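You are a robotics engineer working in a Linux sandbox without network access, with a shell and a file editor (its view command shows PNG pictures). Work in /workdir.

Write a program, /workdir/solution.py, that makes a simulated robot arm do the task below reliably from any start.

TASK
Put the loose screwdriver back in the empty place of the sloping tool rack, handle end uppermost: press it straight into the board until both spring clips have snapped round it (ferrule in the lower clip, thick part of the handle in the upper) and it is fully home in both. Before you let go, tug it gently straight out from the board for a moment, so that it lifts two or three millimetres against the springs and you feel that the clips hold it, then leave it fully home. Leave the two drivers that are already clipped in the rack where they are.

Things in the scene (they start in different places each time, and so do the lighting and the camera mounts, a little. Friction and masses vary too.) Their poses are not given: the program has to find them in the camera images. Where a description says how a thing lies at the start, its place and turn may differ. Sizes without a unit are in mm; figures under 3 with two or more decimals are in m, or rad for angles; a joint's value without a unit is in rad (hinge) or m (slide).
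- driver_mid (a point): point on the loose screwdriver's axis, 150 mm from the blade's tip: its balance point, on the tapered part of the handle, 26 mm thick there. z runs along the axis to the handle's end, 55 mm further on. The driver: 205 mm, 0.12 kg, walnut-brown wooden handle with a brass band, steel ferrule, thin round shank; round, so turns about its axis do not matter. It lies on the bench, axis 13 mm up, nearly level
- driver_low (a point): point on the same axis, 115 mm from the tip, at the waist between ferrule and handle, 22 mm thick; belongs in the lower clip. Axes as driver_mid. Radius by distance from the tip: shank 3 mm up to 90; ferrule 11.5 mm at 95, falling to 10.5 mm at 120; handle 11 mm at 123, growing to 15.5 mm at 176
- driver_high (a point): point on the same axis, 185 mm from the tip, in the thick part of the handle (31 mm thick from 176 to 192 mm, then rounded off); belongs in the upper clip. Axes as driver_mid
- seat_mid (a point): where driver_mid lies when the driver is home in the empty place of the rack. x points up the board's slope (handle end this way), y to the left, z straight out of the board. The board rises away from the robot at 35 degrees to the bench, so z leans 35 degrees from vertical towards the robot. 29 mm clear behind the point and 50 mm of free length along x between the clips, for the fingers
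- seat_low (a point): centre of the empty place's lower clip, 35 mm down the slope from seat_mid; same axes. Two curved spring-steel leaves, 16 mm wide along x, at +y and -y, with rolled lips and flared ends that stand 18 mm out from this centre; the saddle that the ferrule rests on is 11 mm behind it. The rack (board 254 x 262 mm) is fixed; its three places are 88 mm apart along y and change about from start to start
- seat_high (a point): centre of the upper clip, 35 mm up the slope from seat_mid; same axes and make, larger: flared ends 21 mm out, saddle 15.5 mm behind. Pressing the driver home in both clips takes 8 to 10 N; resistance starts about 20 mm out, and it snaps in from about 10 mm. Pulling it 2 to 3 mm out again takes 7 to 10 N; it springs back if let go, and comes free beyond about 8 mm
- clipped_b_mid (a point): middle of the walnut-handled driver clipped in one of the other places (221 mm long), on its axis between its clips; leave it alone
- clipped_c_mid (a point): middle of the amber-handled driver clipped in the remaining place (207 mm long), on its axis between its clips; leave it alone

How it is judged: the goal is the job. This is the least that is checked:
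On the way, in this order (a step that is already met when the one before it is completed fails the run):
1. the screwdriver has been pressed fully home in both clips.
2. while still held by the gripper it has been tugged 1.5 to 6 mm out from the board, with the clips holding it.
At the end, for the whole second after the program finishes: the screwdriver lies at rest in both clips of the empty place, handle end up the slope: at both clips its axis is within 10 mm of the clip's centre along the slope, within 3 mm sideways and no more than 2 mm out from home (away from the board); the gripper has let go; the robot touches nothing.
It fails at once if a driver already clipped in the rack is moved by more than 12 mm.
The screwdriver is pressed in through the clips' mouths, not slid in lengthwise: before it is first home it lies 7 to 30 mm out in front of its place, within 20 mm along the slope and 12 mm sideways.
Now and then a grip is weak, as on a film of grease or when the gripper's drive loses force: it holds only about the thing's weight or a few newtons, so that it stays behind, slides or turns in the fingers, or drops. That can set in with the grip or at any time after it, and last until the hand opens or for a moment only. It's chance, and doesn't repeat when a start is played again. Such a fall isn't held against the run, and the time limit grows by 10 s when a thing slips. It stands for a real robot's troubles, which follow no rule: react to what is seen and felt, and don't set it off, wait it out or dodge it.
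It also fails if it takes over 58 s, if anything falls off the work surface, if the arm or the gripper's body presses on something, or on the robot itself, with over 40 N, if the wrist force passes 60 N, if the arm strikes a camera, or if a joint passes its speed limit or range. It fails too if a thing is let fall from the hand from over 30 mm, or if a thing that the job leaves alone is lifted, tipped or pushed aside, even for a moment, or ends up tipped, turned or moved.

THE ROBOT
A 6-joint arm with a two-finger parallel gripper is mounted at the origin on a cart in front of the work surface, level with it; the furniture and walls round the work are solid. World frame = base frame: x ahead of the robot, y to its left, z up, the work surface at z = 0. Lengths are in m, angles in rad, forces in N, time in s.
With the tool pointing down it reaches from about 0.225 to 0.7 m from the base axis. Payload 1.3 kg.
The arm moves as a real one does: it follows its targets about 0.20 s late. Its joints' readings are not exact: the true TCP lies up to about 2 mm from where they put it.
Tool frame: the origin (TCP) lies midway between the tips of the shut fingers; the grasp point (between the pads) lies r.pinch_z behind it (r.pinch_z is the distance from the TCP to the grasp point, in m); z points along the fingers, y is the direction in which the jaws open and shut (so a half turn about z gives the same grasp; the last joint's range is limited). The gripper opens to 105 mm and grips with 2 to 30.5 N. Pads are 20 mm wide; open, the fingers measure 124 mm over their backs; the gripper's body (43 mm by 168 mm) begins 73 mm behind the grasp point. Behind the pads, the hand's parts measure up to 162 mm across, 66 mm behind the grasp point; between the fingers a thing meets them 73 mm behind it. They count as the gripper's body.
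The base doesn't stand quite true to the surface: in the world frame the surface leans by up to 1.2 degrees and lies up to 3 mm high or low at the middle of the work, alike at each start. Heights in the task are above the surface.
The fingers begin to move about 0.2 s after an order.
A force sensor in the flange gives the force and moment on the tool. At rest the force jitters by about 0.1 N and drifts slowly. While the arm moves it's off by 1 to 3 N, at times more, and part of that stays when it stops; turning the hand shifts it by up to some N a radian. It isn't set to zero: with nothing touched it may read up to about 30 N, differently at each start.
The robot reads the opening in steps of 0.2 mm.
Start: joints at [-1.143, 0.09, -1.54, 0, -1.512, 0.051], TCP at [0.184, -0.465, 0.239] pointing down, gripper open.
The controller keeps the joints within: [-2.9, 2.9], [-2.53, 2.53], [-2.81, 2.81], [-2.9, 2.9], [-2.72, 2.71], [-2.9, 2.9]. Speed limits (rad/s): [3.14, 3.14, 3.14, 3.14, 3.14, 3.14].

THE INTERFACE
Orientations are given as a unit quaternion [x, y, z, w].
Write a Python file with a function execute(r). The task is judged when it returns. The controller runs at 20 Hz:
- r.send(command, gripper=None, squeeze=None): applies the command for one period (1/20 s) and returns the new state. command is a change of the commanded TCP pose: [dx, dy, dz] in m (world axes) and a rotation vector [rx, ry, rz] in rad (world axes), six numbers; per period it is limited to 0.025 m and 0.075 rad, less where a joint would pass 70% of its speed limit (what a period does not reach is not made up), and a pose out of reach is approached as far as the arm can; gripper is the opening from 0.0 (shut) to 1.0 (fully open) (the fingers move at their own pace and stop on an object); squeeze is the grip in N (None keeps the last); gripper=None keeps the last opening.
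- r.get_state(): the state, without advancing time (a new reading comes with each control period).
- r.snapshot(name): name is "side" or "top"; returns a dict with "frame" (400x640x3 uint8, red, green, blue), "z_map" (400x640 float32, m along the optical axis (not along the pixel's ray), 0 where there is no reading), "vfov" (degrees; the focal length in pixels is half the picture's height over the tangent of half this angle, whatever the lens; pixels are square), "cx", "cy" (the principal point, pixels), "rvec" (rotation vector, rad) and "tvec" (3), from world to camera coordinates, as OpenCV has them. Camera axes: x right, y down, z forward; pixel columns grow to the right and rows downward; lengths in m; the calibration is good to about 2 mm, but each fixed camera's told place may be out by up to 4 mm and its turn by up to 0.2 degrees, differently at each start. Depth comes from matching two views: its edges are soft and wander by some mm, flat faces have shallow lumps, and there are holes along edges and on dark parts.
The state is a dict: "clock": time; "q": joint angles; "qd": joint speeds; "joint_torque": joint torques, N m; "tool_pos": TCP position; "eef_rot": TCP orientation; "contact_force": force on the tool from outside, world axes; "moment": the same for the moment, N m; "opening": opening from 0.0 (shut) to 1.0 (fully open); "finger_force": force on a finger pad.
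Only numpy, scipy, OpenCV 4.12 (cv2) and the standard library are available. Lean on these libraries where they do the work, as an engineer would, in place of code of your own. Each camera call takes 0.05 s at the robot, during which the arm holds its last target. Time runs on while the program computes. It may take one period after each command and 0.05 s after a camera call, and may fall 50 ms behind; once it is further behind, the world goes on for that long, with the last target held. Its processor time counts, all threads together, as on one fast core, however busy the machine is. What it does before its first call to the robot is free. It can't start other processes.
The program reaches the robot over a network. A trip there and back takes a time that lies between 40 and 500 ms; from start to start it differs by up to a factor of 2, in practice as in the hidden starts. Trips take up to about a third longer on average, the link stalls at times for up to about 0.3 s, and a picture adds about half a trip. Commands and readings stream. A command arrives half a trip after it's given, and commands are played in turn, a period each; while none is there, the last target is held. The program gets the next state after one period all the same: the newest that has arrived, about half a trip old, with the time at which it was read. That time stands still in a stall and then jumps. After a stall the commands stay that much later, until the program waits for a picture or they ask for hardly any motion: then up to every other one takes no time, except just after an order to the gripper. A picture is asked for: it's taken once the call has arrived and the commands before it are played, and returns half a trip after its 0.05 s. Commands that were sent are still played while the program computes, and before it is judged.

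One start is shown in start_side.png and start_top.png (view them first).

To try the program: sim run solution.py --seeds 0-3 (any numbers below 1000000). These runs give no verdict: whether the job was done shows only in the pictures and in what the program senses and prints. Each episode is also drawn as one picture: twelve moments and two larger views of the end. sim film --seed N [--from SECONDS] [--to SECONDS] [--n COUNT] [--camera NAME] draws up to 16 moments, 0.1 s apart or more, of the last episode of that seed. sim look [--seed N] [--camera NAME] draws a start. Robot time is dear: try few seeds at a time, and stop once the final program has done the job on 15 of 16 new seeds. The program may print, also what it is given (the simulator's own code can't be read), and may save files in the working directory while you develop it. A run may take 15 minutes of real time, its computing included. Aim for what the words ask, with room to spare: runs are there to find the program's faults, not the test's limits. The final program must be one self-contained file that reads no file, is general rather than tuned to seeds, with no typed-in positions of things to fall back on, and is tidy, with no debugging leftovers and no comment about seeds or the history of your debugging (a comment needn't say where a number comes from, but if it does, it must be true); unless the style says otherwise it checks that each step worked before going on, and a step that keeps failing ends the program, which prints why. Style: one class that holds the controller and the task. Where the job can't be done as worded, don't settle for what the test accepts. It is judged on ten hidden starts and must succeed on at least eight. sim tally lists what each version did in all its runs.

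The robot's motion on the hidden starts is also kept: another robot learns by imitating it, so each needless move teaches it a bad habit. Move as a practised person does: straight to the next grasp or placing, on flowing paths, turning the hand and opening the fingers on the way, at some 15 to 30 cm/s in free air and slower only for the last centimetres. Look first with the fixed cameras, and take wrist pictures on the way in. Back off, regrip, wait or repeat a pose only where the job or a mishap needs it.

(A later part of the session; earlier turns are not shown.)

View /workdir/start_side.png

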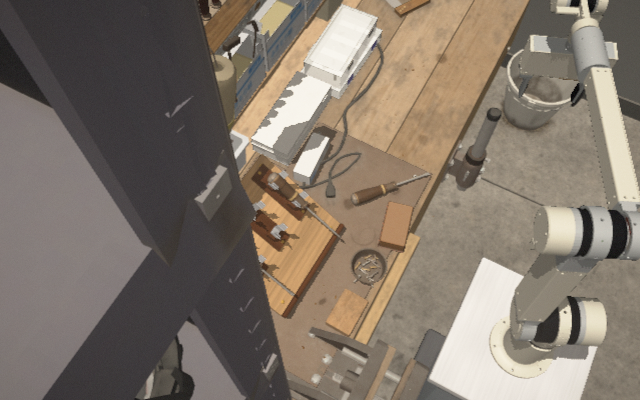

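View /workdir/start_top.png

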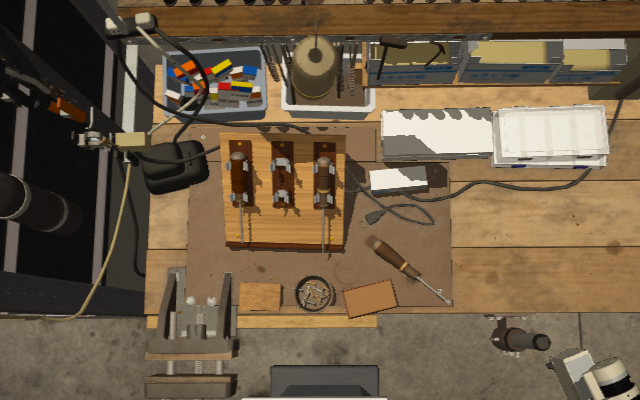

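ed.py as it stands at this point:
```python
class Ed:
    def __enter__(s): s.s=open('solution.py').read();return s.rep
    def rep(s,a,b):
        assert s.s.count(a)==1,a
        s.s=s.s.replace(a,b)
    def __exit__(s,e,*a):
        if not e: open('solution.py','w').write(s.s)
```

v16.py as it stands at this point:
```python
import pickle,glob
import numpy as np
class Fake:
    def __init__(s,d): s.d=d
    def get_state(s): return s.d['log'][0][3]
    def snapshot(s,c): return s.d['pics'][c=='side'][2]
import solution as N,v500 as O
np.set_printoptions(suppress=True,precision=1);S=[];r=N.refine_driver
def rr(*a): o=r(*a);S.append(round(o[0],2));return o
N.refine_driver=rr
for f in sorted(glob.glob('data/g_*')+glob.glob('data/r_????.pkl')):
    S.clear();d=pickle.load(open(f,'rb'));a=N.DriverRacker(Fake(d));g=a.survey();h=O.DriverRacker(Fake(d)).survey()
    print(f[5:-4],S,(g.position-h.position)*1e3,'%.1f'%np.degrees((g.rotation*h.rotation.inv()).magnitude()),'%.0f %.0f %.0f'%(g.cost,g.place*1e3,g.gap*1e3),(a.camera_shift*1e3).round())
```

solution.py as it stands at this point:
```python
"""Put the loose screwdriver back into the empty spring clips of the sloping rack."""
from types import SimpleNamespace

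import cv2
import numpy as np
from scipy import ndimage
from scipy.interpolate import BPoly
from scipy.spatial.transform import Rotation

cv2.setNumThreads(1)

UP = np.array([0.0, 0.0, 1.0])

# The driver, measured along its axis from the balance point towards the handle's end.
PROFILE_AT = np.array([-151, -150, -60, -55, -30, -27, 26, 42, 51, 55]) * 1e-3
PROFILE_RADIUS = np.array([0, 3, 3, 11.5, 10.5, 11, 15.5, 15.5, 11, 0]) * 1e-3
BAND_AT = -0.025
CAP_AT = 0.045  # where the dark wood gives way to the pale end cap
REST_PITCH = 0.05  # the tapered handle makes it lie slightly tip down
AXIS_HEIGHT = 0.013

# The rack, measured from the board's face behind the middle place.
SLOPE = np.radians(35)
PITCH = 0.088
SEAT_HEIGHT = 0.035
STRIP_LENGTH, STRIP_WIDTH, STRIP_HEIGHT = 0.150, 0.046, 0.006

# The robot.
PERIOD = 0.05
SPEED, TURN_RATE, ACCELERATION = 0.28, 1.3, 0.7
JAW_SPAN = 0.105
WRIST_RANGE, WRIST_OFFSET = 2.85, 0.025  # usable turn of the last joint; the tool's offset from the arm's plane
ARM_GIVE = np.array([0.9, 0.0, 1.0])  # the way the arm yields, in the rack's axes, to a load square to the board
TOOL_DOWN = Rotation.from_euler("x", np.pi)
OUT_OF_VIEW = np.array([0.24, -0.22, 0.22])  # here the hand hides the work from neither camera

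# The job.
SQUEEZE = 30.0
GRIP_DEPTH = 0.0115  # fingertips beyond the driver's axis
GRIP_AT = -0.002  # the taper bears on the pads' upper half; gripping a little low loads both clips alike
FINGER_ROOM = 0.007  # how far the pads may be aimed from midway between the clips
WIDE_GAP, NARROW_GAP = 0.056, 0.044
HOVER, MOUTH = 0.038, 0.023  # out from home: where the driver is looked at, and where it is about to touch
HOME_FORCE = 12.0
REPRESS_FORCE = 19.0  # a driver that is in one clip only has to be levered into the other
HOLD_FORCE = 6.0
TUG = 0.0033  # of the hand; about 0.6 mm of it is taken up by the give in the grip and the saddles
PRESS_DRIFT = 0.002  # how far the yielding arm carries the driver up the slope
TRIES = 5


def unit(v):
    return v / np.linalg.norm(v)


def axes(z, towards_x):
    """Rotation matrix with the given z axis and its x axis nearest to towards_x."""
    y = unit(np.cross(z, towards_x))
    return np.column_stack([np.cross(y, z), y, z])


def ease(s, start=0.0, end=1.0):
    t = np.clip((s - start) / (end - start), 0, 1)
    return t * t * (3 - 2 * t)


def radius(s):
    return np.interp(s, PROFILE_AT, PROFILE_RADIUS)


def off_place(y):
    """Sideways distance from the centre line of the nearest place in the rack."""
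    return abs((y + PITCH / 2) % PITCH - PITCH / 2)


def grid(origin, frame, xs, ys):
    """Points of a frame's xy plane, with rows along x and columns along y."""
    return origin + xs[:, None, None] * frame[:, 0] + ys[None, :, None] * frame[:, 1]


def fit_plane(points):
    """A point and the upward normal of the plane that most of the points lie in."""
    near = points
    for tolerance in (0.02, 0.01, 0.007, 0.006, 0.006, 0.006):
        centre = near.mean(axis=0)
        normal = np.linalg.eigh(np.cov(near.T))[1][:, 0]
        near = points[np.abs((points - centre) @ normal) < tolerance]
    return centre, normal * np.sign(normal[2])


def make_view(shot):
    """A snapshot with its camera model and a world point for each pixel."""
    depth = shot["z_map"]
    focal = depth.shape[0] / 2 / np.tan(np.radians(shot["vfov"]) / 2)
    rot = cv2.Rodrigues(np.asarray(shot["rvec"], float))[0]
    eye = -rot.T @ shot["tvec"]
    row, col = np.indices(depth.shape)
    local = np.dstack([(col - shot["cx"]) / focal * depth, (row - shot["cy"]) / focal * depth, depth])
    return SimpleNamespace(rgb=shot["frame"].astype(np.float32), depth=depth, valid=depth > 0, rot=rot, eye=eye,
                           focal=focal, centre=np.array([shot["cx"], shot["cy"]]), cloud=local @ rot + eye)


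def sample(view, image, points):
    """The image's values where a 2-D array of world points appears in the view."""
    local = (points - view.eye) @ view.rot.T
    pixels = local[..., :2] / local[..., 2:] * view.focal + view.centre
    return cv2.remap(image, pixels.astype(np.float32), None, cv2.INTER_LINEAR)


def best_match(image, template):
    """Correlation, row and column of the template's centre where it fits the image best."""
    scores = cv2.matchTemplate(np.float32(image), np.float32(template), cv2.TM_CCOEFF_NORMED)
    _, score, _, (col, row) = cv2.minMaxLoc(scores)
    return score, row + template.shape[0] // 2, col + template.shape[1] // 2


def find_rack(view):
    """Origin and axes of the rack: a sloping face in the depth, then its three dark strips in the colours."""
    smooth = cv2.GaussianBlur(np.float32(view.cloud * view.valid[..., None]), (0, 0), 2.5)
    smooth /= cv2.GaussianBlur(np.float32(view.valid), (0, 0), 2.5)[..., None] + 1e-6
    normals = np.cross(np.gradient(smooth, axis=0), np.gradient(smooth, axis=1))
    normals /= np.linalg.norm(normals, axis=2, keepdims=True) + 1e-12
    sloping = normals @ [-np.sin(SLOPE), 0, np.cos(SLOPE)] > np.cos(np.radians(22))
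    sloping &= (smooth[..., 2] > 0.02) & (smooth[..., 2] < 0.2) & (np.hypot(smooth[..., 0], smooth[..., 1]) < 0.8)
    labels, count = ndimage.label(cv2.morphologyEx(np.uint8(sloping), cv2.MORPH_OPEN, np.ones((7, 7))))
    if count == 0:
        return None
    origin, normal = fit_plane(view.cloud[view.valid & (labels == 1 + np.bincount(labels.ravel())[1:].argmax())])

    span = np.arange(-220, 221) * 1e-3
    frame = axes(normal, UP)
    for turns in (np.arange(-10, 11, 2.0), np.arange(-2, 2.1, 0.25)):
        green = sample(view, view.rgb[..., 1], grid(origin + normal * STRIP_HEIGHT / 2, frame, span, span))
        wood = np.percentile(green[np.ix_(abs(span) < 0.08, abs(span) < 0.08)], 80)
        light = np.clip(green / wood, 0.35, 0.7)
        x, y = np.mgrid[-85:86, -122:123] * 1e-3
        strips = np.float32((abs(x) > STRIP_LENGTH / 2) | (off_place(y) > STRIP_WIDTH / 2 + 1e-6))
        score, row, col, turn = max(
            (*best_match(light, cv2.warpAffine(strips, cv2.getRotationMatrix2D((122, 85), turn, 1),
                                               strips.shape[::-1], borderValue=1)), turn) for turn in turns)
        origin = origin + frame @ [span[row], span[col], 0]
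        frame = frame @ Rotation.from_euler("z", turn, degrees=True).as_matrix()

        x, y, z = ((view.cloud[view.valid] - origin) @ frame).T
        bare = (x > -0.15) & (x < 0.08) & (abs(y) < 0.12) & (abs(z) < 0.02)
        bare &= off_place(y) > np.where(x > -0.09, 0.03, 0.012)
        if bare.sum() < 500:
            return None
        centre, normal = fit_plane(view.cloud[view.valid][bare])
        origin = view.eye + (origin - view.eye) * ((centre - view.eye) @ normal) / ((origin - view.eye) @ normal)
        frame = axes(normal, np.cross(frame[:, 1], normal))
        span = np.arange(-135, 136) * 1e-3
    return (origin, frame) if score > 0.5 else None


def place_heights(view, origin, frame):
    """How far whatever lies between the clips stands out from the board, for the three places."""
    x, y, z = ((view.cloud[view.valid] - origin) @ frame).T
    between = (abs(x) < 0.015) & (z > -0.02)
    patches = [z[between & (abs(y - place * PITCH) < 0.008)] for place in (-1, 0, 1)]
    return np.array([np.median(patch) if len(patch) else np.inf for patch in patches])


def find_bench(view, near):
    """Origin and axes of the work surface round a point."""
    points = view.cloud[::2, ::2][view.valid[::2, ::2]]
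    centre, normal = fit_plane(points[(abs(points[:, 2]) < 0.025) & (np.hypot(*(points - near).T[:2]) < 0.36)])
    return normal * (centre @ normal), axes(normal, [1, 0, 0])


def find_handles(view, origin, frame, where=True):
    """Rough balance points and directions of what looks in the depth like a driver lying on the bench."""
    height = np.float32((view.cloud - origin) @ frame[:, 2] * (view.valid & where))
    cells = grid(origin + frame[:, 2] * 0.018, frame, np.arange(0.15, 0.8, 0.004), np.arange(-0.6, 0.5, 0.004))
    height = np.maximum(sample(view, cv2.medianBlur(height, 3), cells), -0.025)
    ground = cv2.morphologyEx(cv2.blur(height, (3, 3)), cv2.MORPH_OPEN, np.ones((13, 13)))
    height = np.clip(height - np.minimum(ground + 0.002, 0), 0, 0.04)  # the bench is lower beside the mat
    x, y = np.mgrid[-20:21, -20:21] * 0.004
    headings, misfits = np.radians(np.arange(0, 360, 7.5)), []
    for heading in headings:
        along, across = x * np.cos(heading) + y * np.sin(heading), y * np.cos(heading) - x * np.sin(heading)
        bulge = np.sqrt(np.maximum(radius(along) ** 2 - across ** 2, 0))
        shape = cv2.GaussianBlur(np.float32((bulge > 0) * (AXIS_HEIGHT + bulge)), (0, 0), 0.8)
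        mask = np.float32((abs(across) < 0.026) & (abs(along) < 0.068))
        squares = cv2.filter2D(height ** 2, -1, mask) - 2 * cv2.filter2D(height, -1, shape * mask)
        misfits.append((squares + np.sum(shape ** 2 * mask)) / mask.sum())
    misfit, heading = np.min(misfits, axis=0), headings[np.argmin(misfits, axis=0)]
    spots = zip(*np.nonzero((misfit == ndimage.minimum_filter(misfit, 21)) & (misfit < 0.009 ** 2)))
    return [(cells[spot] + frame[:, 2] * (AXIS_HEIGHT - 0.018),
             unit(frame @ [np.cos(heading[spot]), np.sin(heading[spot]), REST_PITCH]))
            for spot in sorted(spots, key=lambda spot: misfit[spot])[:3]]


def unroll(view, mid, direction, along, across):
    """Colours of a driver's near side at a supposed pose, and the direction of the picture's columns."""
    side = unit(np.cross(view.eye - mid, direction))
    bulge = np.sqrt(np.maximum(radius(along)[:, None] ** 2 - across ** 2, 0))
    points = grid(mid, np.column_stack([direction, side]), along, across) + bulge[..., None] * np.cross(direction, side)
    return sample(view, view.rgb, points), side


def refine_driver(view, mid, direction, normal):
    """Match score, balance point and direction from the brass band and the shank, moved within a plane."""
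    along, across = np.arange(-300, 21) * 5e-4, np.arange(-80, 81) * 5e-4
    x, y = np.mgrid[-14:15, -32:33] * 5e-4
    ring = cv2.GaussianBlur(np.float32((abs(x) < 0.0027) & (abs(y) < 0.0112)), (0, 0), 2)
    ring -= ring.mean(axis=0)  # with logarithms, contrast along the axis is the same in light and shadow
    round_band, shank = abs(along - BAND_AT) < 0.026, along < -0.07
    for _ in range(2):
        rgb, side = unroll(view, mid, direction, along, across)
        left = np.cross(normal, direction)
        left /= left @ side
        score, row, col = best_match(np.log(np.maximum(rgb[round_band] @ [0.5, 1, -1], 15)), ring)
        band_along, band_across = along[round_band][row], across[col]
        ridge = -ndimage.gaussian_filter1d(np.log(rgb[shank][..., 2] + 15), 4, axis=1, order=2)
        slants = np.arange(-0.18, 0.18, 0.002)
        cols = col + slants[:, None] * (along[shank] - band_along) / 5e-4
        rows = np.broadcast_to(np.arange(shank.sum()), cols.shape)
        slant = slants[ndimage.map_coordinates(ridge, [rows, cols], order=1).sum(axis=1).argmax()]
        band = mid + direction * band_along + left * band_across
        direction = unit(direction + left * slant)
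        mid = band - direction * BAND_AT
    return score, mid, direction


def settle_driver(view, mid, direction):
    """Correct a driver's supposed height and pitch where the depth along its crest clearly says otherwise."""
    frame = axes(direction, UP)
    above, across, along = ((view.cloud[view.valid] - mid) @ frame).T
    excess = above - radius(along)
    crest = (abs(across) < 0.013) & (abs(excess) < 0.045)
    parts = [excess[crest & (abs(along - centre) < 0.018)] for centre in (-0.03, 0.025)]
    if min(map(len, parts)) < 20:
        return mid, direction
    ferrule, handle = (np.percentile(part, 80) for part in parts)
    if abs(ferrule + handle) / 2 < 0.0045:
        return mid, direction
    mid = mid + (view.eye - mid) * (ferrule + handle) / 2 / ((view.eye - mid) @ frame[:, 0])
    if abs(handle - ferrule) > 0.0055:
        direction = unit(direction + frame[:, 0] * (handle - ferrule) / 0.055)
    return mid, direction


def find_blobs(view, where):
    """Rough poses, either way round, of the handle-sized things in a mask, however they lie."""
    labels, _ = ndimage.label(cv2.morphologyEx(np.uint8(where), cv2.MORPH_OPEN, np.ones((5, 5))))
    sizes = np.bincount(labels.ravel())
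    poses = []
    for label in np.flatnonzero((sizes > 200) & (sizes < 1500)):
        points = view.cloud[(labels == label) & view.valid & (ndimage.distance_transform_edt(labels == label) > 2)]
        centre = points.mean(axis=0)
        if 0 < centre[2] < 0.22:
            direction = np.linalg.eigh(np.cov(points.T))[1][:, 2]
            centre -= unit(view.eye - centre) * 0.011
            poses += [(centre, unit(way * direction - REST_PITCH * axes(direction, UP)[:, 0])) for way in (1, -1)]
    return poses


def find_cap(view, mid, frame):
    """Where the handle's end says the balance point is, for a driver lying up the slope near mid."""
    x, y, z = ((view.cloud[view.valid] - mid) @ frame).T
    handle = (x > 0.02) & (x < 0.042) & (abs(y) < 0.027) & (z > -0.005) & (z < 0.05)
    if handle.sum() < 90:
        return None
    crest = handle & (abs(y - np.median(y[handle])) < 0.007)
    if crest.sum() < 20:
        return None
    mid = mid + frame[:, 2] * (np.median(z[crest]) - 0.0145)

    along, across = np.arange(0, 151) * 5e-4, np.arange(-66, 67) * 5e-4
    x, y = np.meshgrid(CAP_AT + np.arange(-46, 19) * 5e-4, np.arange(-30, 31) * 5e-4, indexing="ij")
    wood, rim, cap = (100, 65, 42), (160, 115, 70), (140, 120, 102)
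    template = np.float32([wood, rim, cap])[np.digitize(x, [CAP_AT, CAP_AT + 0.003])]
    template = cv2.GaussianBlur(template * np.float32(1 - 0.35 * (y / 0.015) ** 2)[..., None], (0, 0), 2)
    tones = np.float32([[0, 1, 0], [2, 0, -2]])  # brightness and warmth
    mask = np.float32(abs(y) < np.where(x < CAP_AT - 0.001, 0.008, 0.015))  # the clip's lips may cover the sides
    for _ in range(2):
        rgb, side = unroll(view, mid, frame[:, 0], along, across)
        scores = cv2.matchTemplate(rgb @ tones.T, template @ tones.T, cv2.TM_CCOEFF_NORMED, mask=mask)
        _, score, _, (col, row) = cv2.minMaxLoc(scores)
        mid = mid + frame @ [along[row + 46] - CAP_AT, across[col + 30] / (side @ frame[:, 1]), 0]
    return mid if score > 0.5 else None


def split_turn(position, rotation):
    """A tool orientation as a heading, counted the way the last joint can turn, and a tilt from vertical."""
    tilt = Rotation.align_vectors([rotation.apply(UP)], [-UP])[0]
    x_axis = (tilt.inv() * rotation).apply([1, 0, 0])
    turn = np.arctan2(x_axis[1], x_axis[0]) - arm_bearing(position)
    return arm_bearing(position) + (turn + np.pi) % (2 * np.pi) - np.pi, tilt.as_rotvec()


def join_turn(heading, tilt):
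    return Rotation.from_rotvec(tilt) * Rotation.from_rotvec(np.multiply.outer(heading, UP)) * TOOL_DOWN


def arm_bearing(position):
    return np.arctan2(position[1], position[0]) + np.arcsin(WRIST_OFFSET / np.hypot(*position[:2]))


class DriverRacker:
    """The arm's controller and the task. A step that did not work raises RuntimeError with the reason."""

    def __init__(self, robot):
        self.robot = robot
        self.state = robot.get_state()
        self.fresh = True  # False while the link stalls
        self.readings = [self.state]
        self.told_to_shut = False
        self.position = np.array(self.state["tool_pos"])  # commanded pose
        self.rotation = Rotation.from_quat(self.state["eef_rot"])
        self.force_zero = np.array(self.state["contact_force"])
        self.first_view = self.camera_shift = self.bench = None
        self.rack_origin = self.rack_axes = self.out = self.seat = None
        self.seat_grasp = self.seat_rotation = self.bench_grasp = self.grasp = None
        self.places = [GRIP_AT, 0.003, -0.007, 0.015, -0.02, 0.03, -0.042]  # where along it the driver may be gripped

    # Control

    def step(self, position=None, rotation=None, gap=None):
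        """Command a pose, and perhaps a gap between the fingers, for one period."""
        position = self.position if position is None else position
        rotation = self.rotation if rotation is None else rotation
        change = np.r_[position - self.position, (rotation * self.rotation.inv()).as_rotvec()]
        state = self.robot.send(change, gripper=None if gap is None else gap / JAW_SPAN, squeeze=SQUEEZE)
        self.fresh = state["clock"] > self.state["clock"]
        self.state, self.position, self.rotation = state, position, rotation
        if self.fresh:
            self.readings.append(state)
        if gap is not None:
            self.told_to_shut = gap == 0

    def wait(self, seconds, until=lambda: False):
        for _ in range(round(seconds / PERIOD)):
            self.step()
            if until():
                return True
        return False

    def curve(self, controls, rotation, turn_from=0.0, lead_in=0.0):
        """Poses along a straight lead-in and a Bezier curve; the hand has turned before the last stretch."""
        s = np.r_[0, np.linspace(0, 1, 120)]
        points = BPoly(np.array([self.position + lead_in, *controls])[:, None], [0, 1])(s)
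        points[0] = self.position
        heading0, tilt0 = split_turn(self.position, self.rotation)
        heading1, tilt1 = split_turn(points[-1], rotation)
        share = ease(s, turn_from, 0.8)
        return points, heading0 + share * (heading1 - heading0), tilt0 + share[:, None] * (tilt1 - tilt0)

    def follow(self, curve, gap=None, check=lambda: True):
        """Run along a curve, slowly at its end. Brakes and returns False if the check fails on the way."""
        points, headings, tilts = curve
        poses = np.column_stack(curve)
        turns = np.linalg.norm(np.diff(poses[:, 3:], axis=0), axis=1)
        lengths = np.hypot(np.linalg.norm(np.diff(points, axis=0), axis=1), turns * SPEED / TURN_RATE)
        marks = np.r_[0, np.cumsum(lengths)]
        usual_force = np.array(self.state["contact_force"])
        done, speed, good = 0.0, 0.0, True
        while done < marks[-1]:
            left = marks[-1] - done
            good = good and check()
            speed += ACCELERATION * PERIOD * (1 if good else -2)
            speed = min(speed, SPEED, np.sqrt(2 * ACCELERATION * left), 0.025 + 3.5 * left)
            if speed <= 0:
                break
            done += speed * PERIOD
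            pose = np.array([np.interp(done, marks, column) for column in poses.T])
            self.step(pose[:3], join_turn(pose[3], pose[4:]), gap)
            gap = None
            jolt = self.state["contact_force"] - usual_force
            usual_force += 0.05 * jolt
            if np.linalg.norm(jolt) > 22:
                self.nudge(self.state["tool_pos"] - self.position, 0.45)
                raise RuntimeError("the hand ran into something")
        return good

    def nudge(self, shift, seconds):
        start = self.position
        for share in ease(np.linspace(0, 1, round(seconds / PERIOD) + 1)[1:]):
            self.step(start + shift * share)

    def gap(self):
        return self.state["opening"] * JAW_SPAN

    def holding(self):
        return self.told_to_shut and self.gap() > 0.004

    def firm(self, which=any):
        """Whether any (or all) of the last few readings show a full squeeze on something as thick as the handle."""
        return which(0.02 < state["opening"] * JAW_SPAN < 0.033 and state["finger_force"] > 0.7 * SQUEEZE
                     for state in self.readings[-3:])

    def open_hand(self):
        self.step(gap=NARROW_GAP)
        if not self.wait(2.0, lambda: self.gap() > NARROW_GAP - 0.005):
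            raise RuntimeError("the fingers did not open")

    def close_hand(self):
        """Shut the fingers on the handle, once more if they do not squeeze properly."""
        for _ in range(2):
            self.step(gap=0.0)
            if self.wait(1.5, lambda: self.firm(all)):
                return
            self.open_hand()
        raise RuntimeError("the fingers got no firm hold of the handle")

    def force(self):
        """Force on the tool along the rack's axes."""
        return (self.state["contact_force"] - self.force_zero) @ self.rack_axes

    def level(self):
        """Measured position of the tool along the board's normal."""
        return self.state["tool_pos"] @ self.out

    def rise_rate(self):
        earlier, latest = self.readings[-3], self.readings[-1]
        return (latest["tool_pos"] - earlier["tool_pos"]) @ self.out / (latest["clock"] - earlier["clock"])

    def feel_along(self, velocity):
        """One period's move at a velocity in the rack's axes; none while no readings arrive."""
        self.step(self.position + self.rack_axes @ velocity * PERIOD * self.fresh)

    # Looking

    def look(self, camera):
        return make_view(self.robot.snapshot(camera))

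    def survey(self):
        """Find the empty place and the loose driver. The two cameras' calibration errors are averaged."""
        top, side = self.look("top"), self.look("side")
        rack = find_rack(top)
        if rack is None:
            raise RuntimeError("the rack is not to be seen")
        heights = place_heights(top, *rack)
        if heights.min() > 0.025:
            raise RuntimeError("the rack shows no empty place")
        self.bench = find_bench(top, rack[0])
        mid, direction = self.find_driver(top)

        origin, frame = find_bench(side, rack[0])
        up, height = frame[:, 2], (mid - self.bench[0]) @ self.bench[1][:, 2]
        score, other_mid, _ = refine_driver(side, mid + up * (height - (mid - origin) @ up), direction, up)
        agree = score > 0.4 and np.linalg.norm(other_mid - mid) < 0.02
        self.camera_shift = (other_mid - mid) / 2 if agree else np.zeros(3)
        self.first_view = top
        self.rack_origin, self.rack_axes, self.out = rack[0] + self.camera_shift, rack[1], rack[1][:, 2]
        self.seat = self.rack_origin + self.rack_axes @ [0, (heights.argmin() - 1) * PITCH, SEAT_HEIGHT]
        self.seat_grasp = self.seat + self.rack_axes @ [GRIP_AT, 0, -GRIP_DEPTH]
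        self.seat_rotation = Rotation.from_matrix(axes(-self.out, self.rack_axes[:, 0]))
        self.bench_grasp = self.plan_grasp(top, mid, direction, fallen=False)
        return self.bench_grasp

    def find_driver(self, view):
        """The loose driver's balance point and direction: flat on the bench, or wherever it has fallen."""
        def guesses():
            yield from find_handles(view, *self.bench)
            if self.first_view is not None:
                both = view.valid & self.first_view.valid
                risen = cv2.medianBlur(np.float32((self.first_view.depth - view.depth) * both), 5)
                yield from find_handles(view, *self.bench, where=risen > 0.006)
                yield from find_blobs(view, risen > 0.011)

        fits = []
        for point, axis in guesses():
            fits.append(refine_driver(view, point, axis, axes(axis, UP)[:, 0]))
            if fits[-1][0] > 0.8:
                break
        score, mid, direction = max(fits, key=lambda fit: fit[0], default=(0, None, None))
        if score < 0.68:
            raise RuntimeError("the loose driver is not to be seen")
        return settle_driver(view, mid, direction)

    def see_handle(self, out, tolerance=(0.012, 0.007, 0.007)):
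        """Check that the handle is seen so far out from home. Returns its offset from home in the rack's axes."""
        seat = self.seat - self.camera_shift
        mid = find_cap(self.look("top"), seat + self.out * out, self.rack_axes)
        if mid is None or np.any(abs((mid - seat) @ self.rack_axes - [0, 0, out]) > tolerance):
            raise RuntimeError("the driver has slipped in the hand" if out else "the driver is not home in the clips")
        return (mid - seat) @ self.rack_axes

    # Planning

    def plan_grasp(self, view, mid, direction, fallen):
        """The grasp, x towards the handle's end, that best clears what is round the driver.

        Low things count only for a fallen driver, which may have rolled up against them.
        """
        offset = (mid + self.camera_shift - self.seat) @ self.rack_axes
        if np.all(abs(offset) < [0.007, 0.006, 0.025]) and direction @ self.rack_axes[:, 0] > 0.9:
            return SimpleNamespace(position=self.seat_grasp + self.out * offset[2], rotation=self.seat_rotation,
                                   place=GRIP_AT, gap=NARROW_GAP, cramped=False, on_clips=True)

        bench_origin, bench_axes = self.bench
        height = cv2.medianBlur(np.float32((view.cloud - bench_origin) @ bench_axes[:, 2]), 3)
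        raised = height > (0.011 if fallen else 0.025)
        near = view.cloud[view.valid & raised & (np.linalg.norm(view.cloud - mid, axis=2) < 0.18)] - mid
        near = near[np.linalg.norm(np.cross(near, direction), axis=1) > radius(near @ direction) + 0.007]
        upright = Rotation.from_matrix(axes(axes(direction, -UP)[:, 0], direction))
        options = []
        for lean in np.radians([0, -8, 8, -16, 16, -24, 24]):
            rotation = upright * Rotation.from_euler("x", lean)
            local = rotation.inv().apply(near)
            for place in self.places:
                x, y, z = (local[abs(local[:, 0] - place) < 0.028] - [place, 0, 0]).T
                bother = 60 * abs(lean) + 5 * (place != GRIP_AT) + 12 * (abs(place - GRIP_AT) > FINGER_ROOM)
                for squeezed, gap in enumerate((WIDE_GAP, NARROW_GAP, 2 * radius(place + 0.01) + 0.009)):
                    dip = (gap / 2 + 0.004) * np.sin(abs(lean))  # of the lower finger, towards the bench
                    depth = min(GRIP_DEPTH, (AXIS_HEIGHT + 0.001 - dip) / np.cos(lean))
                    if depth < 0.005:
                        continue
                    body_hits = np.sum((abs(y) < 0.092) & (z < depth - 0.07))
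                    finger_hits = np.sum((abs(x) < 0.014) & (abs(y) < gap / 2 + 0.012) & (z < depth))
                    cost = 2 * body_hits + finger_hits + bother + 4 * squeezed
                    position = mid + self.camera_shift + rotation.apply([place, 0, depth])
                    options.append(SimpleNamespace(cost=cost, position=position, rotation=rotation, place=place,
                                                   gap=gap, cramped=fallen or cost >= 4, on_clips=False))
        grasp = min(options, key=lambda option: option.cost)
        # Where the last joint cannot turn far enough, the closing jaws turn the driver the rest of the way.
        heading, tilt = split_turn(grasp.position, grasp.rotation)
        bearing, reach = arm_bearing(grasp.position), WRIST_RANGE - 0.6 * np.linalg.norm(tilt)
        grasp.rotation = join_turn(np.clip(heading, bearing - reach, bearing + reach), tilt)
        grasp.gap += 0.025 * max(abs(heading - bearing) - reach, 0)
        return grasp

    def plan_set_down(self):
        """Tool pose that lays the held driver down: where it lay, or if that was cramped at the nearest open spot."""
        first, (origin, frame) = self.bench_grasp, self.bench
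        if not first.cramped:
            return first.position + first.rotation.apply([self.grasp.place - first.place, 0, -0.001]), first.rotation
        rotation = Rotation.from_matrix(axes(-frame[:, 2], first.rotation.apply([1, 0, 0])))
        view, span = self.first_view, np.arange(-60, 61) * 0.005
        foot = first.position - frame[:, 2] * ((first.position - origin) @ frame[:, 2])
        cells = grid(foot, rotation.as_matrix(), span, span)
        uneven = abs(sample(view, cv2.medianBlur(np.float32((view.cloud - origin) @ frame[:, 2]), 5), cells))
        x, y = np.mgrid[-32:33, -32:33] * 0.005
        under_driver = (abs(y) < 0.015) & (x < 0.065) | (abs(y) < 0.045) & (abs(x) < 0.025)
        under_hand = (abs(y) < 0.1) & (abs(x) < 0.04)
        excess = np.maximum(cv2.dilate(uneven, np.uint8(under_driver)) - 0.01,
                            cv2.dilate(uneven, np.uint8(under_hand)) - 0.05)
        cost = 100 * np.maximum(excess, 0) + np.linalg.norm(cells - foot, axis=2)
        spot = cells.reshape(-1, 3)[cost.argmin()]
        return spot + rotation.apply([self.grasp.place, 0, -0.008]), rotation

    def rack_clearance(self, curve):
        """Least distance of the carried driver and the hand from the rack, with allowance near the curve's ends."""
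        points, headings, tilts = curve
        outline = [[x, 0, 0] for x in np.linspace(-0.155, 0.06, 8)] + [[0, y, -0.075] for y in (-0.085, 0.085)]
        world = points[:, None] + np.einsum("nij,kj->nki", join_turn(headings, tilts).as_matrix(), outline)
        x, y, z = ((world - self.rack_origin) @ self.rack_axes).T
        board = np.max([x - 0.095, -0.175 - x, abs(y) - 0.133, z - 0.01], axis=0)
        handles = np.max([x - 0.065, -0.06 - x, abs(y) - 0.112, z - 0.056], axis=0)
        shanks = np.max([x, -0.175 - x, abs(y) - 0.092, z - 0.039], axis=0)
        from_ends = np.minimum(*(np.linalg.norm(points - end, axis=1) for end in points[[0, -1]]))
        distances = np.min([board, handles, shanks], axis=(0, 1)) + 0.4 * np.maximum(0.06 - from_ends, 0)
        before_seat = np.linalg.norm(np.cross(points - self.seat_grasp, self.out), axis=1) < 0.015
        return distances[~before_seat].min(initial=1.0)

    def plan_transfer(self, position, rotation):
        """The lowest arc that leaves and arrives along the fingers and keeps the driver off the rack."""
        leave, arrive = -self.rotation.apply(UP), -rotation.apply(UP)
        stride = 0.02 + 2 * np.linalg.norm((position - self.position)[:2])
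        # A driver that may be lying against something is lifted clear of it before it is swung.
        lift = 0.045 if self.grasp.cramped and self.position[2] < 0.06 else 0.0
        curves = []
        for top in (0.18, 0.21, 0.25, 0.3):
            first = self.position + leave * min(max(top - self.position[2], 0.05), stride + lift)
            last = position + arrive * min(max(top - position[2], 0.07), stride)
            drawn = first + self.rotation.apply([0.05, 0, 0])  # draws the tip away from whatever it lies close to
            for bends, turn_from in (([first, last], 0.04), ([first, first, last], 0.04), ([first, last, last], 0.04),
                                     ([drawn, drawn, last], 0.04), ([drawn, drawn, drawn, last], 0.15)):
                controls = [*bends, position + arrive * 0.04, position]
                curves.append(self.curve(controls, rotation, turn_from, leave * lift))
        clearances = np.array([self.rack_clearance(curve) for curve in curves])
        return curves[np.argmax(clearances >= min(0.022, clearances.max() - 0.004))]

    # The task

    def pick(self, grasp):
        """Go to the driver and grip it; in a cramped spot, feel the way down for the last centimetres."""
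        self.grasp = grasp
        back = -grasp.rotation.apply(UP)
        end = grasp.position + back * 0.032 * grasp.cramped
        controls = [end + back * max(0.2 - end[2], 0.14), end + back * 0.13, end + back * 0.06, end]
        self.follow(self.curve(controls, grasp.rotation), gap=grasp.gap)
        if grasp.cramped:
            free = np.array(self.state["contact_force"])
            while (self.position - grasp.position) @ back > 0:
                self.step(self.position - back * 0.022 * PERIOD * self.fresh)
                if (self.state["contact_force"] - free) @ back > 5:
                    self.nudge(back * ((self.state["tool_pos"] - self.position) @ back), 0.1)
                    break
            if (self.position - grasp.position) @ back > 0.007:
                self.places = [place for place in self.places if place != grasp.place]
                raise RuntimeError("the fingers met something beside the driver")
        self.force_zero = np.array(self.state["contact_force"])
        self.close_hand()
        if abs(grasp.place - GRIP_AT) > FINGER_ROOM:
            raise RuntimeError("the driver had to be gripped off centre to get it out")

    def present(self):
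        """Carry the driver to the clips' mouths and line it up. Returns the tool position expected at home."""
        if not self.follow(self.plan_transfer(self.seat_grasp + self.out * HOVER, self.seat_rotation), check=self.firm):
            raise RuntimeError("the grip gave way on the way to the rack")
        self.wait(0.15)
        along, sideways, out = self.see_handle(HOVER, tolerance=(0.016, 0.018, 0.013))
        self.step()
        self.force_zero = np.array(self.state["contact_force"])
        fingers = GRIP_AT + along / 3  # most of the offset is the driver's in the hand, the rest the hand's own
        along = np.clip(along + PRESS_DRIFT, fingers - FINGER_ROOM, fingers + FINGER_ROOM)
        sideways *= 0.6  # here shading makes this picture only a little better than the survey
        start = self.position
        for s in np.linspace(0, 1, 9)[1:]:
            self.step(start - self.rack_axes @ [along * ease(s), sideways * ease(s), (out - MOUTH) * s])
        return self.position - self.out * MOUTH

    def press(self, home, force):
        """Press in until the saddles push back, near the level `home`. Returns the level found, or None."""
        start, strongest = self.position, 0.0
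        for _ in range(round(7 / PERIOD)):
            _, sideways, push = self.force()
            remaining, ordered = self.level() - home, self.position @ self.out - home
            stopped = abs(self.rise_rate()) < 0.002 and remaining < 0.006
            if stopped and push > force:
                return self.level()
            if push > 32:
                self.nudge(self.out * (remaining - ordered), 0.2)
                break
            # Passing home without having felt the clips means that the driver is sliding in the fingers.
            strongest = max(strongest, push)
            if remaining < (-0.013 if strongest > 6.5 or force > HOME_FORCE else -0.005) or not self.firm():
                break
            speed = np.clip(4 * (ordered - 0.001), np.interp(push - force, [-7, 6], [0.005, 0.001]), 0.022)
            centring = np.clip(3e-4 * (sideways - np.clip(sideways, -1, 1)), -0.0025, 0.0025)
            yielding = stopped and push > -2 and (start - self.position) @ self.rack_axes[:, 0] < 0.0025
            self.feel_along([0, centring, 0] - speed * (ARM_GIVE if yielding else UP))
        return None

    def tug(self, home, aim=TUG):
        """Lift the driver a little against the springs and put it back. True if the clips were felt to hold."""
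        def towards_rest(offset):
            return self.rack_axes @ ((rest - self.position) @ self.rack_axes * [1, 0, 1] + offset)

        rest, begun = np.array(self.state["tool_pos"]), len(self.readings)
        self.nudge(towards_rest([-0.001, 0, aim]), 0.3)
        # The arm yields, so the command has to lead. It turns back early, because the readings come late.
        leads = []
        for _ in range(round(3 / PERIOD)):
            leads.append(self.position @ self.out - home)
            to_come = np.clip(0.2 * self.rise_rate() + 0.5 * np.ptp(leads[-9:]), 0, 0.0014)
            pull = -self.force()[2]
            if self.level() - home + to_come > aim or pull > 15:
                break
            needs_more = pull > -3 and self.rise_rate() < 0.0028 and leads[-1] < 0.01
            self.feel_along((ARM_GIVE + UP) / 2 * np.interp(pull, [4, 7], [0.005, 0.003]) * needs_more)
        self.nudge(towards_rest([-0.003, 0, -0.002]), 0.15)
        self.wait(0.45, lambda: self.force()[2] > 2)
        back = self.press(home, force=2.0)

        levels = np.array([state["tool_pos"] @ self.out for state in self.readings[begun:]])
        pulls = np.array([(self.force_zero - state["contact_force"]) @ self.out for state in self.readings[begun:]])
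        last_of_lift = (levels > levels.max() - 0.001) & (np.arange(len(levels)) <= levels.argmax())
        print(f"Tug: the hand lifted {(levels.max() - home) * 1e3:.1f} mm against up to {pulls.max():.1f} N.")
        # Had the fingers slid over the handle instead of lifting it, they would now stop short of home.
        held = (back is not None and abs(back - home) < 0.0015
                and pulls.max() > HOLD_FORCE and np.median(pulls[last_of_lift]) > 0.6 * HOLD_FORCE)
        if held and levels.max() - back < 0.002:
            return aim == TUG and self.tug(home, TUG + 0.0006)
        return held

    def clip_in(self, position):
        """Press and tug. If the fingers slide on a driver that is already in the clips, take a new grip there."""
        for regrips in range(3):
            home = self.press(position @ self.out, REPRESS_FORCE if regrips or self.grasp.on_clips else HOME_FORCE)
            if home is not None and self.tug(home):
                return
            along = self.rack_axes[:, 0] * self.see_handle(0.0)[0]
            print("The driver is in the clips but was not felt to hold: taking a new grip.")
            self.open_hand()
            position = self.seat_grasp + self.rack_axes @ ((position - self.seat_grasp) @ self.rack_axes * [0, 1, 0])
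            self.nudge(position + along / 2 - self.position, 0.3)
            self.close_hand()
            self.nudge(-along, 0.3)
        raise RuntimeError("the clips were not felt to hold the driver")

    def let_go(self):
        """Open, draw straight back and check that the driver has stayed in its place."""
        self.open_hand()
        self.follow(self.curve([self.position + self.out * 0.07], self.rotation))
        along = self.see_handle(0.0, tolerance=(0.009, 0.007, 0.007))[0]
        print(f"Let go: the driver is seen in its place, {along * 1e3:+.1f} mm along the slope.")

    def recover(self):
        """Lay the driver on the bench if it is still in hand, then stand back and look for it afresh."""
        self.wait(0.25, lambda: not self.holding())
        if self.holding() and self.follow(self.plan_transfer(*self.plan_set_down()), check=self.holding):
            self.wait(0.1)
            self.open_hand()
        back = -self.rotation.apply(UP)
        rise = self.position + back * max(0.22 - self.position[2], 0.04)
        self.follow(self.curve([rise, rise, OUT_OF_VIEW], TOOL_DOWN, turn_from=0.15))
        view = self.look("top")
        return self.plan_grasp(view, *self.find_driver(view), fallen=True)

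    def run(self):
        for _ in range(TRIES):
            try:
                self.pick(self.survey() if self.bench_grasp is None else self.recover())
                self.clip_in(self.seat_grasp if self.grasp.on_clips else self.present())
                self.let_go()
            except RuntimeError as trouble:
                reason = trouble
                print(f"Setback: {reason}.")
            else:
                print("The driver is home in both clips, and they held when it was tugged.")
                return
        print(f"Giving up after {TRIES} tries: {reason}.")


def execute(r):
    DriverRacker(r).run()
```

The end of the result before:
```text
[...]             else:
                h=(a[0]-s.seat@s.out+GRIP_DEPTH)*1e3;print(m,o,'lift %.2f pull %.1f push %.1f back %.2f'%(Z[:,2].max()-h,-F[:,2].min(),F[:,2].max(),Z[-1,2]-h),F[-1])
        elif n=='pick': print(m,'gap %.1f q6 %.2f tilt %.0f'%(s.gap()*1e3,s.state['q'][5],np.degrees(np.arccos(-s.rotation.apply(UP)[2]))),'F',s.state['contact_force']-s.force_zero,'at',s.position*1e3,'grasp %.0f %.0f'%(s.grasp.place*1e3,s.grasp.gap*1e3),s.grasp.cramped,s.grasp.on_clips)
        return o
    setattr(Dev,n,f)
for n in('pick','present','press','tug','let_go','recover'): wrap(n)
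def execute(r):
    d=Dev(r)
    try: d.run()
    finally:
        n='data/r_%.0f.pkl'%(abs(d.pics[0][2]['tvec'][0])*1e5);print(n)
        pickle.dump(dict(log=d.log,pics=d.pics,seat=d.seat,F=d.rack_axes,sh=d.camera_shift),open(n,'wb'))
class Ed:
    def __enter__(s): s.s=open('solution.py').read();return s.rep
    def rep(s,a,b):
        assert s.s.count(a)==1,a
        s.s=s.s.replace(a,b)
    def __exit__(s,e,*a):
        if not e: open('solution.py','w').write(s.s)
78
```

```bash
cd /workdir && sed -n 292,487p solution.py
```

```bash
cd /workdir && python3 - <<'E'
from ed import Ed
with Ed() as rep:
    rep("    ring -= ring.mean(axis=0)  # with logarithms, contrast along the axis is the same in light and shadow\n","")
    rep("np.log(np.maximum(rgb[round_band] @ [0.5, 1, -1], 15))","rgb[round_band] @ [0.5, 1, -1]")
    rep("np.log(rgb[shank][..., 2] + 15)","rgb[shank][..., 2]")
E
python3 v16.py 2>&1 | tail -90
```

```text

def join_turn(heading, tilt):
    return Rotation.from_rotvec(tilt) * Rotation.from_rotvec(np.multiply.outer(heading, UP)) * TOOL_DOWN


def arm_bearing(position):
    return np.arctan2(position[1], position[0]) + np.arcsin(WRIST_OFFSET / np.hypot(*position[:2]))


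class DriverRacker:
    """The arm's controller and the task. A step that did not work raises RuntimeError with the reason."""

    def __init__(self, robot):
        self.robot = robot
        self.state = robot.get_state()
        self.fresh = True  # False while the link stalls
        self.readings = [self.state]
        self.told_to_shut = False
        self.position = np.array(self.state["tool_pos"])  # commanded pose
        self.rotation = Rotation.from_quat(self.state["eef_rot"])
        self.force_zero = np.array(self.state["contact_force"])
        self.first_view = self.camera_shift = self.bench = None
        self.rack_origin = self.rack_axes = self.out = self.seat = None
        self.seat_grasp = self.seat_rotation = self.bench_grasp = self.grasp = None
        self.places = [GRIP_AT, 0.003, -0.007, 0.015, -0.02, 0.03, -0.042]  # where along it the driver may be gripped

    # Control

    def step(self, position=None, rotation=None, gap=None):
        """Command a pose, and perhaps a gap between the fingers, for one period."""
        position = self.position if position is None else position
        rotation = self.rotation if rotation is None else rotation
        change = np.r_[position - self.position, (rotation * self.rotation.inv()).as_rotvec()]
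        state = self.robot.send(change, gripper=None if gap is None else gap / JAW_SPAN, squeeze=SQUEEZE)
        self.fresh = state["clock"] > self.state["clock"]
        self.state, self.position, self.rotation = state, position, rotation
        if self.fresh:
            self.readings.append(state)
        if gap is not None:
            self.told_to_shut = gap == 0

    def wait(self, seconds, until=lambda: False):
        for _ in range(round(seconds / PERIOD)):
            self.step()
            if until():
                return True
        return False

    def curve(self, controls, rotation, turn_from=0.0, lead_in=0.0):
        """Poses along a straight lead-in and a Bezier curve; the hand has turned before the last stretch."""
        s = np.r_[0, np.linspace(0, 1, 120)]
        points = BPoly(np.array([self.position + lead_in, *controls])[:, None], [0, 1])(s)
        points[0] = self.position
        heading0, tilt0 = split_turn(self.position, self.rotation)
        heading1, tilt1 = split_turn(points[-1], rotation)
        share = ease(s, turn_from, 0.8)
        return points, heading0 + share * (heading1 - heading0), tilt0 + share[:, None] * (tilt1 - tilt0)

    def follow(self, curve, gap=None, check=lambda: True):
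        """Run along a curve, slowly at its end. Brakes and returns False if the check fails on the way."""
        points, headings, tilts = curve
        poses = np.column_stack(curve)
        turns = np.linalg.norm(np.diff(poses[:, 3:], axis=0), axis=1)
        lengths = np.hypot(np.linalg.norm(np.diff(points, axis=0), axis=1), turns * SPEED / TURN_RATE)
        marks = np.r_[0, np.cumsum(lengths)]
        usual_force = np.array(self.state["contact_force"])
        done, speed, good = 0.0, 0.0, True
        while done < marks[-1]:
            left = marks[-1] - done
            good = good and check()
            speed += ACCELERATION * PERIOD * (1 if good else -2)
            speed = min(speed, SPEED, np.sqrt(2 * ACCELERATION * left), 0.025 + 3.5 * left)
            if speed <= 0:
                break
            done += speed * PERIOD
            pose = np.array([np.interp(done, marks, column) for column in poses.T])
            self.step(pose[:3], join_turn(pose[3], pose[4:]), gap)
            gap = None
            jolt = self.state["contact_force"] - usual_force
            usual_force += 0.05 * jolt
            if np.linalg.norm(jolt) > 22:
                self.nudge(self.state["tool_pos"] - self.position, 0.45)
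                raise RuntimeError("the hand ran into something")
        return good

    def nudge(self, shift, seconds):
        start = self.position
        for share in ease(np.linspace(0, 1, round(seconds / PERIOD) + 1)[1:]):
            self.step(start + shift * share)

    def gap(self):
        return self.state["opening"] * JAW_SPAN

    def holding(self):
        return self.told_to_shut and self.gap() > 0.004

    def firm(self, which=any):
        """Whether any (or all) of the last few readings show a full squeeze on something as thick as the handle."""
        return which(0.02 < state["opening"] * JAW_SPAN < 0.033 and state["finger_force"] > 0.7 * SQUEEZE
                     for state in self.readings[-3:])

    def open_hand(self):
        self.step(gap=NARROW_GAP)
        if not self.wait(2.0, lambda: self.gap() > NARROW_GAP - 0.005):
            raise RuntimeError("the fingers did not open")

    def close_hand(self):
        """Shut the fingers on the handle, once more if they do not squeeze properly."""
        for _ in range(2):
            self.step(gap=0.0)
            if self.wait(1.5, lambda: self.firm(all)):
                return
            self.open_hand()
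        raise RuntimeError("the fingers got no firm hold of the handle")

    def force(self):
        """Force on the tool along the rack's axes."""
        return (self.state["contact_force"] - self.force_zero) @ self.rack_axes

    def level(self):
        """Measured position of the tool along the board's normal."""
        return self.state["tool_pos"] @ self.out

    def rise_rate(self):
        earlier, latest = self.readings[-3], self.readings[-1]
        return (latest["tool_pos"] - earlier["tool_pos"]) @ self.out / (latest["clock"] - earlier["clock"])

    def feel_along(self, velocity):
        """One period's move at a velocity in the rack's axes; none while no readings arrive."""
        self.step(self.position + self.rack_axes @ velocity * PERIOD * self.fresh)

    # Looking

    def look(self, camera):
        return make_view(self.robot.snapshot(camera))

    def survey(self):
        """Find the empty place and the loose driver. The two cameras' calibration errors are averaged."""
        top, side = self.look("top"), self.look("side")
        rack = find_rack(top)
        if rack is None:
            raise RuntimeError("the rack is not to be seen")
        heights = place_heights(top, *rack)
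        if heights.min() > 0.025:
            raise RuntimeError("the rack shows no empty place")
        self.bench = find_bench(top, rack[0])
        mid, direction = self.find_driver(top)

        origin, frame = find_bench(side, rack[0])
        up, height = frame[:, 2], (mid - self.bench[0]) @ self.bench[1][:, 2]
        score, other_mid, _ = refine_driver(side, mid + up * (height - (mid - origin) @ up), direction, up)
        agree = score > 0.4 and np.linalg.norm(other_mid - mid) < 0.02
        self.camera_shift = (other_mid - mid) / 2 if agree else np.zeros(3)
        self.first_view = top
        self.rack_origin, self.rack_axes, self.out = rack[0] + self.camera_shift, rack[1], rack[1][:, 2]
        self.seat = self.rack_origin + self.rack_axes @ [0, (heights.argmin() - 1) * PITCH, SEAT_HEIGHT]
        self.seat_grasp = self.seat + self.rack_axes @ [GRIP_AT, 0, -GRIP_DEPTH]
        self.seat_rotation = Rotation.from_matrix(axes(-self.out, self.rack_axes[:, 0]))
        self.bench_grasp = self.plan_grasp(top, mid, direction, fallen=False)
        return self.bench_grasp

    def find_driver(self, view):
        """The loose driver's balance point and direction: flat on the bench, or wherever it has fallen."""
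        def guesses():
            yield from find_handles(view, *self.bench)
            if self.first_view is not None:
                both = view.valid & self.first_view.valid
                risen = cv2.medianBlur(np.float32((self.first_view.depth - view.depth) * both), 5)
                yield from find_handles(view, *self.bench, where=risen > 0.006)
                yield from find_blobs(view, risen > 0.011)

        fits = []
        for point, axis in guesses():
            fits.append(refine_driver(view, point, axis, axes(axis, UP)[:, 0]))
            if fits[-1][0] > 0.8:
                break
        score, mid, direction = max(fits, key=lambda fit: fit[0], default=(0, None, None))
        if score < 0.68:
            raise RuntimeError("the loose driver is not to be seen")
        return settle_driver(view, mid, direction)

    def see_handle(self, out, tolerance=(0.012, 0.007, 0.007)):
        """Check that the handle is seen so far out from home. Returns its offset from home in the rack's axes."""
        seat = self.seat - self.camera_shift
        mid = find_cap(self.look("top"), seat + self.out * out, self.rack_axes)
        if mid is None or np.any(abs((mid - seat) @ self.rack_axes - [0, 0, out]) > tolerance):
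            raise RuntimeError("the driver has slipped in the hand" if out else "the driver is not home in the clips")
        return (mid - seat) @ self.rack_axes

    # Planning

    def plan_grasp(self, view, mid, direction, fallen):
        """The grasp, x towards the handle's end, that best clears what is round the driver.

        Low things count only for a fallen driver, which may have rolled up against them.
        """
```

```text
g_31036 [0.89, 0.52] [0. 0. 0.] 0.0 0 -2 56 [-1.  1. -5.]
g_35020 [0.89, 0.62] [0. 0. 0.] 0.0 0 -2 56 [ 2. -1.  1.]
g_35301 [0.91, 0.77] [0. 0. 0.] 0.0 4 -2 57 [-0. -5.  0.]
g_36397 [0.85, 0.83] [0. 0. 0.] 0.0 0 -2 56 [-0. -1.  1.]
g_37431 [0.89, 0.49] [0. 0. 0.] 0.0 0 -2 56 [-2. -2. -3.]
g_39476 [0.9, 0.8] [0. 0. 0.] 0.0 0 -2 56 [-0. -2. -2.]
g_39568 [0.89, 0.76] [0. 0. 0.] 0.0 1 -2 56 [-1. -5. -4.]
g_40709 [0.93, 0.89] [0. 0. 0.] 0.0 0 -2 56 [3. 1. 2.]
g_41184 [0.91, 0.85] [0. 0. 0.] 0.0 1 -2 56 [ 1. -4. -2.]
g_41618 [0.84, 0.59] [0. 0. 0.] 0.0 1 -2 56 [ 1. -4. -4.]
g_43500 [0.9, 0.81] [0. 0. 0.] 0.0 0 -2 56 [-5. -0. -1.]
g_45366 [0.91, 0.48] [0. 0. 0.] 0.0 0 -2 56 [ 3. -4.  1.]
g_48848 [0.89, 0.79] [0. 0. 0.] 0.0 3 -2 56 [-0.  1.  0.]
g_48874 [0.92, 0.86] [0. 0. 0.] 0.0 0 -2 56 [-0. -3. -3.]
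g_48898 [0.9, 0.87] [0. 0. 0.] 0.0 0 -2 56 [ 2. -2. -1.]
g_56076 [0.93, 0.89] [0. 0. 0.] 0.0 0 -2 56 [ 2. -1. -1.]
g_59797 [0.92, 0.9] [0. 0. 0.] 0.0 36 -20 56 [ 3. -1.  6.]
g_60582 [0.86, 0.81] [ 0. -0. -0.] 0.0 0 -2 56 [0. 0. 0.]
g_60867 [0.92, 0.82] [0. 0. 0.] 0.0 1 -2 56 [-5.  2.  4.]
g_63446 [0.83, 0.71] [0. 0. 0.] 0.0 12 -2 56 [-1. -7.  0.]
g_64397 [0.92, 0.85] [0. 0. 0.] 0.0 0 -2 56 [-2. -5.  1.]
g_64975 [0.91, 0.88] [0. 0. 0.] 0.0 0 -2 56 [-2.  1.  5.]
g_65456 [0.93, 0.91] [0. 0. 0.] 0.0 0 -2 56 [ 1. -3.  2.]
g_65514 [0.91, 0.75] [0. 0. 0.] 0.0 0 -2 56 [ 1. -2.  2.]
g_67405 [0.91, 0.76] [0. 0. 0.] 0.0 1 -2 56 [ 3. -2.  1.]
g_74786 [0.9, 0.48] [0. 0. 0.] 0.0 0 -2 56 [-3.  2. -0.]
g_76161 [0.87, 0.67] [0. 0. 0.] 0.0 0 -2 56 [2. 0. 7.]
g_78190 [0.88, 0.8] [0. 0. 0.] 0.0 0 -2 56 [4. 1. 4.]
g_78784 [0.89, 0.74] [0. 0. 0.] 0.0 0 -2 56 [-0. -0. -3.]
g_83018 [0.87, 0.68] [0. 0. 0.] 0.0 2 -2 56 [-0.  3. -4.]
g_83422 [0.92, 0.86] [0. 0. 0.] 0.0 1 -2 56 [1. 1. 4.]
r_3530 [0.91, 0.77] [0. 0. 0.] 0.0 4 -2 57 [-0. -5.  0.]
r_3547 [0.91, 0.83] [0. 0. 0.] 0.0 0 -2 56 [ 1. -2. -1.]
r_3590 [0.87, 0.71] [0. 0. 0.] 0.0 0 -2 56 [ 0. -3. -5.]
r_3640 [0.85, 0.83] [0. 0. 0.] 0.0 0 -2 56 [-0. -1.  1.]
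r_3675 [0.92, 0.46] [0. 0. 0.] 0.0 0 -2 56 [-4. -1.  0.]
r_3691 [0.9, 0.82] [0. 0. 0.] 0.0 0 -2 56 [ 2. -4. -2.]
r_3822 [0.91, 0.9] [0. 0. 0.] 0.0 0 -2 56 [ 2.  2. -2.]
r_4112 [0.89, 0.81] [0. 0. 0.] 0.0 0 -2 56 [ 2. -5. -0.]
r_4234 [0.89, 0.71] [0. 0. 0.] 0.0 0 -2 56 [ 1. -3. -3.]
r_4343 [0.9, 0.87] [0. 0. 0.] 0.0 1 -2 58 [-3.  1. -2.]
r_4371 [0.81, 0.76] [ 0.2 -3.2 10.2] 15.9 8 -2 44 [ 0. -1.  4.]
r_4383 [0.93, 0.87] [0. 0. 0.] 0.0 0 -2 56 [-2.  0. -2.]
r_4550 [0.92, 0.76] [0. 0. 0.] 0.0 0 -2 56 [ 0.  0. -1.]
r_4731 [0.85, 0.77] [0. 0. 0.] 0.0 0 -2 56 [-0. -0.  2.]
r_4754 [0.89, 0.73] [0. 0. 0.] 0.0 1 -2 56 [ 2. -3. -2.]
r_4947 [0.89, 0.88] [0. 0. 0.] 0.0 0 -2 56 [ 0. -4. -0.]
r_5009 [0.91, 0.87] [0. 0. 0.] 0.0 0 -2 56 [ 3. -1. -2.]
r_5190 [0.9, 0.87] [0. 0. 0.] 0.0 1 -2 56 [ 2. -5. -0.]
r_5693 [0.91, 0.83] [0. 0. 0.] 0.0 0 -2 56 [7. 1. 2.]
r_5980 [0.92, 0.9] [0. 0. 0.] 0.0 36 -20 56 [ 3. -1.  6.]
r_6058 [0.86, 0.81] [ 0. -0. -0.] 0.0 0 -2 56 [0. 0. 0.]
r_6064 [0.89, 0.81] [0. 0. 0.] 0.0 0 -2 56 [ 1. -2.  2.]
r_6087 [0.92, 0.82] [0. 0. 0.] 0.0 1 -2 56 [-5.  2.  4.]
r_6124 [0.92, 0.89] [0. 0. 0.] 0.0 2 -2 56 [-0.  1. -3.]
r_6345 [0.83, 0.71] [0. 0. 0.] 0.0 12 -2 56 [-1. -7.  0.]
r_6498 [0.91, 0.88] [0. 0. 0.] 0.0 0 -2 56 [-2.  1.  5.]
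r_7073 [0.9, 0.86] [0. 0. 0.] 0.0 0 -2 56 [-2.  1.  5.]
r_7460 [0.92, 0.8] [0. 0. 0.] 0.0 0 -2 56 [-0.  1.  0.]
r_7511 [0.89, 0.8] [0. 0. 0.] 0.0 1 -2 56 [ 1. -1. -1.]
r_8149 [0.9, 0.83] [0. 0. 0.] 0.0 0 -2 56 [-0. -8. -1.]
r_8342 [0.92, 0.86] [0. 0. 0.] 0.0 1 -2 56 [1. 1. 4.]
```

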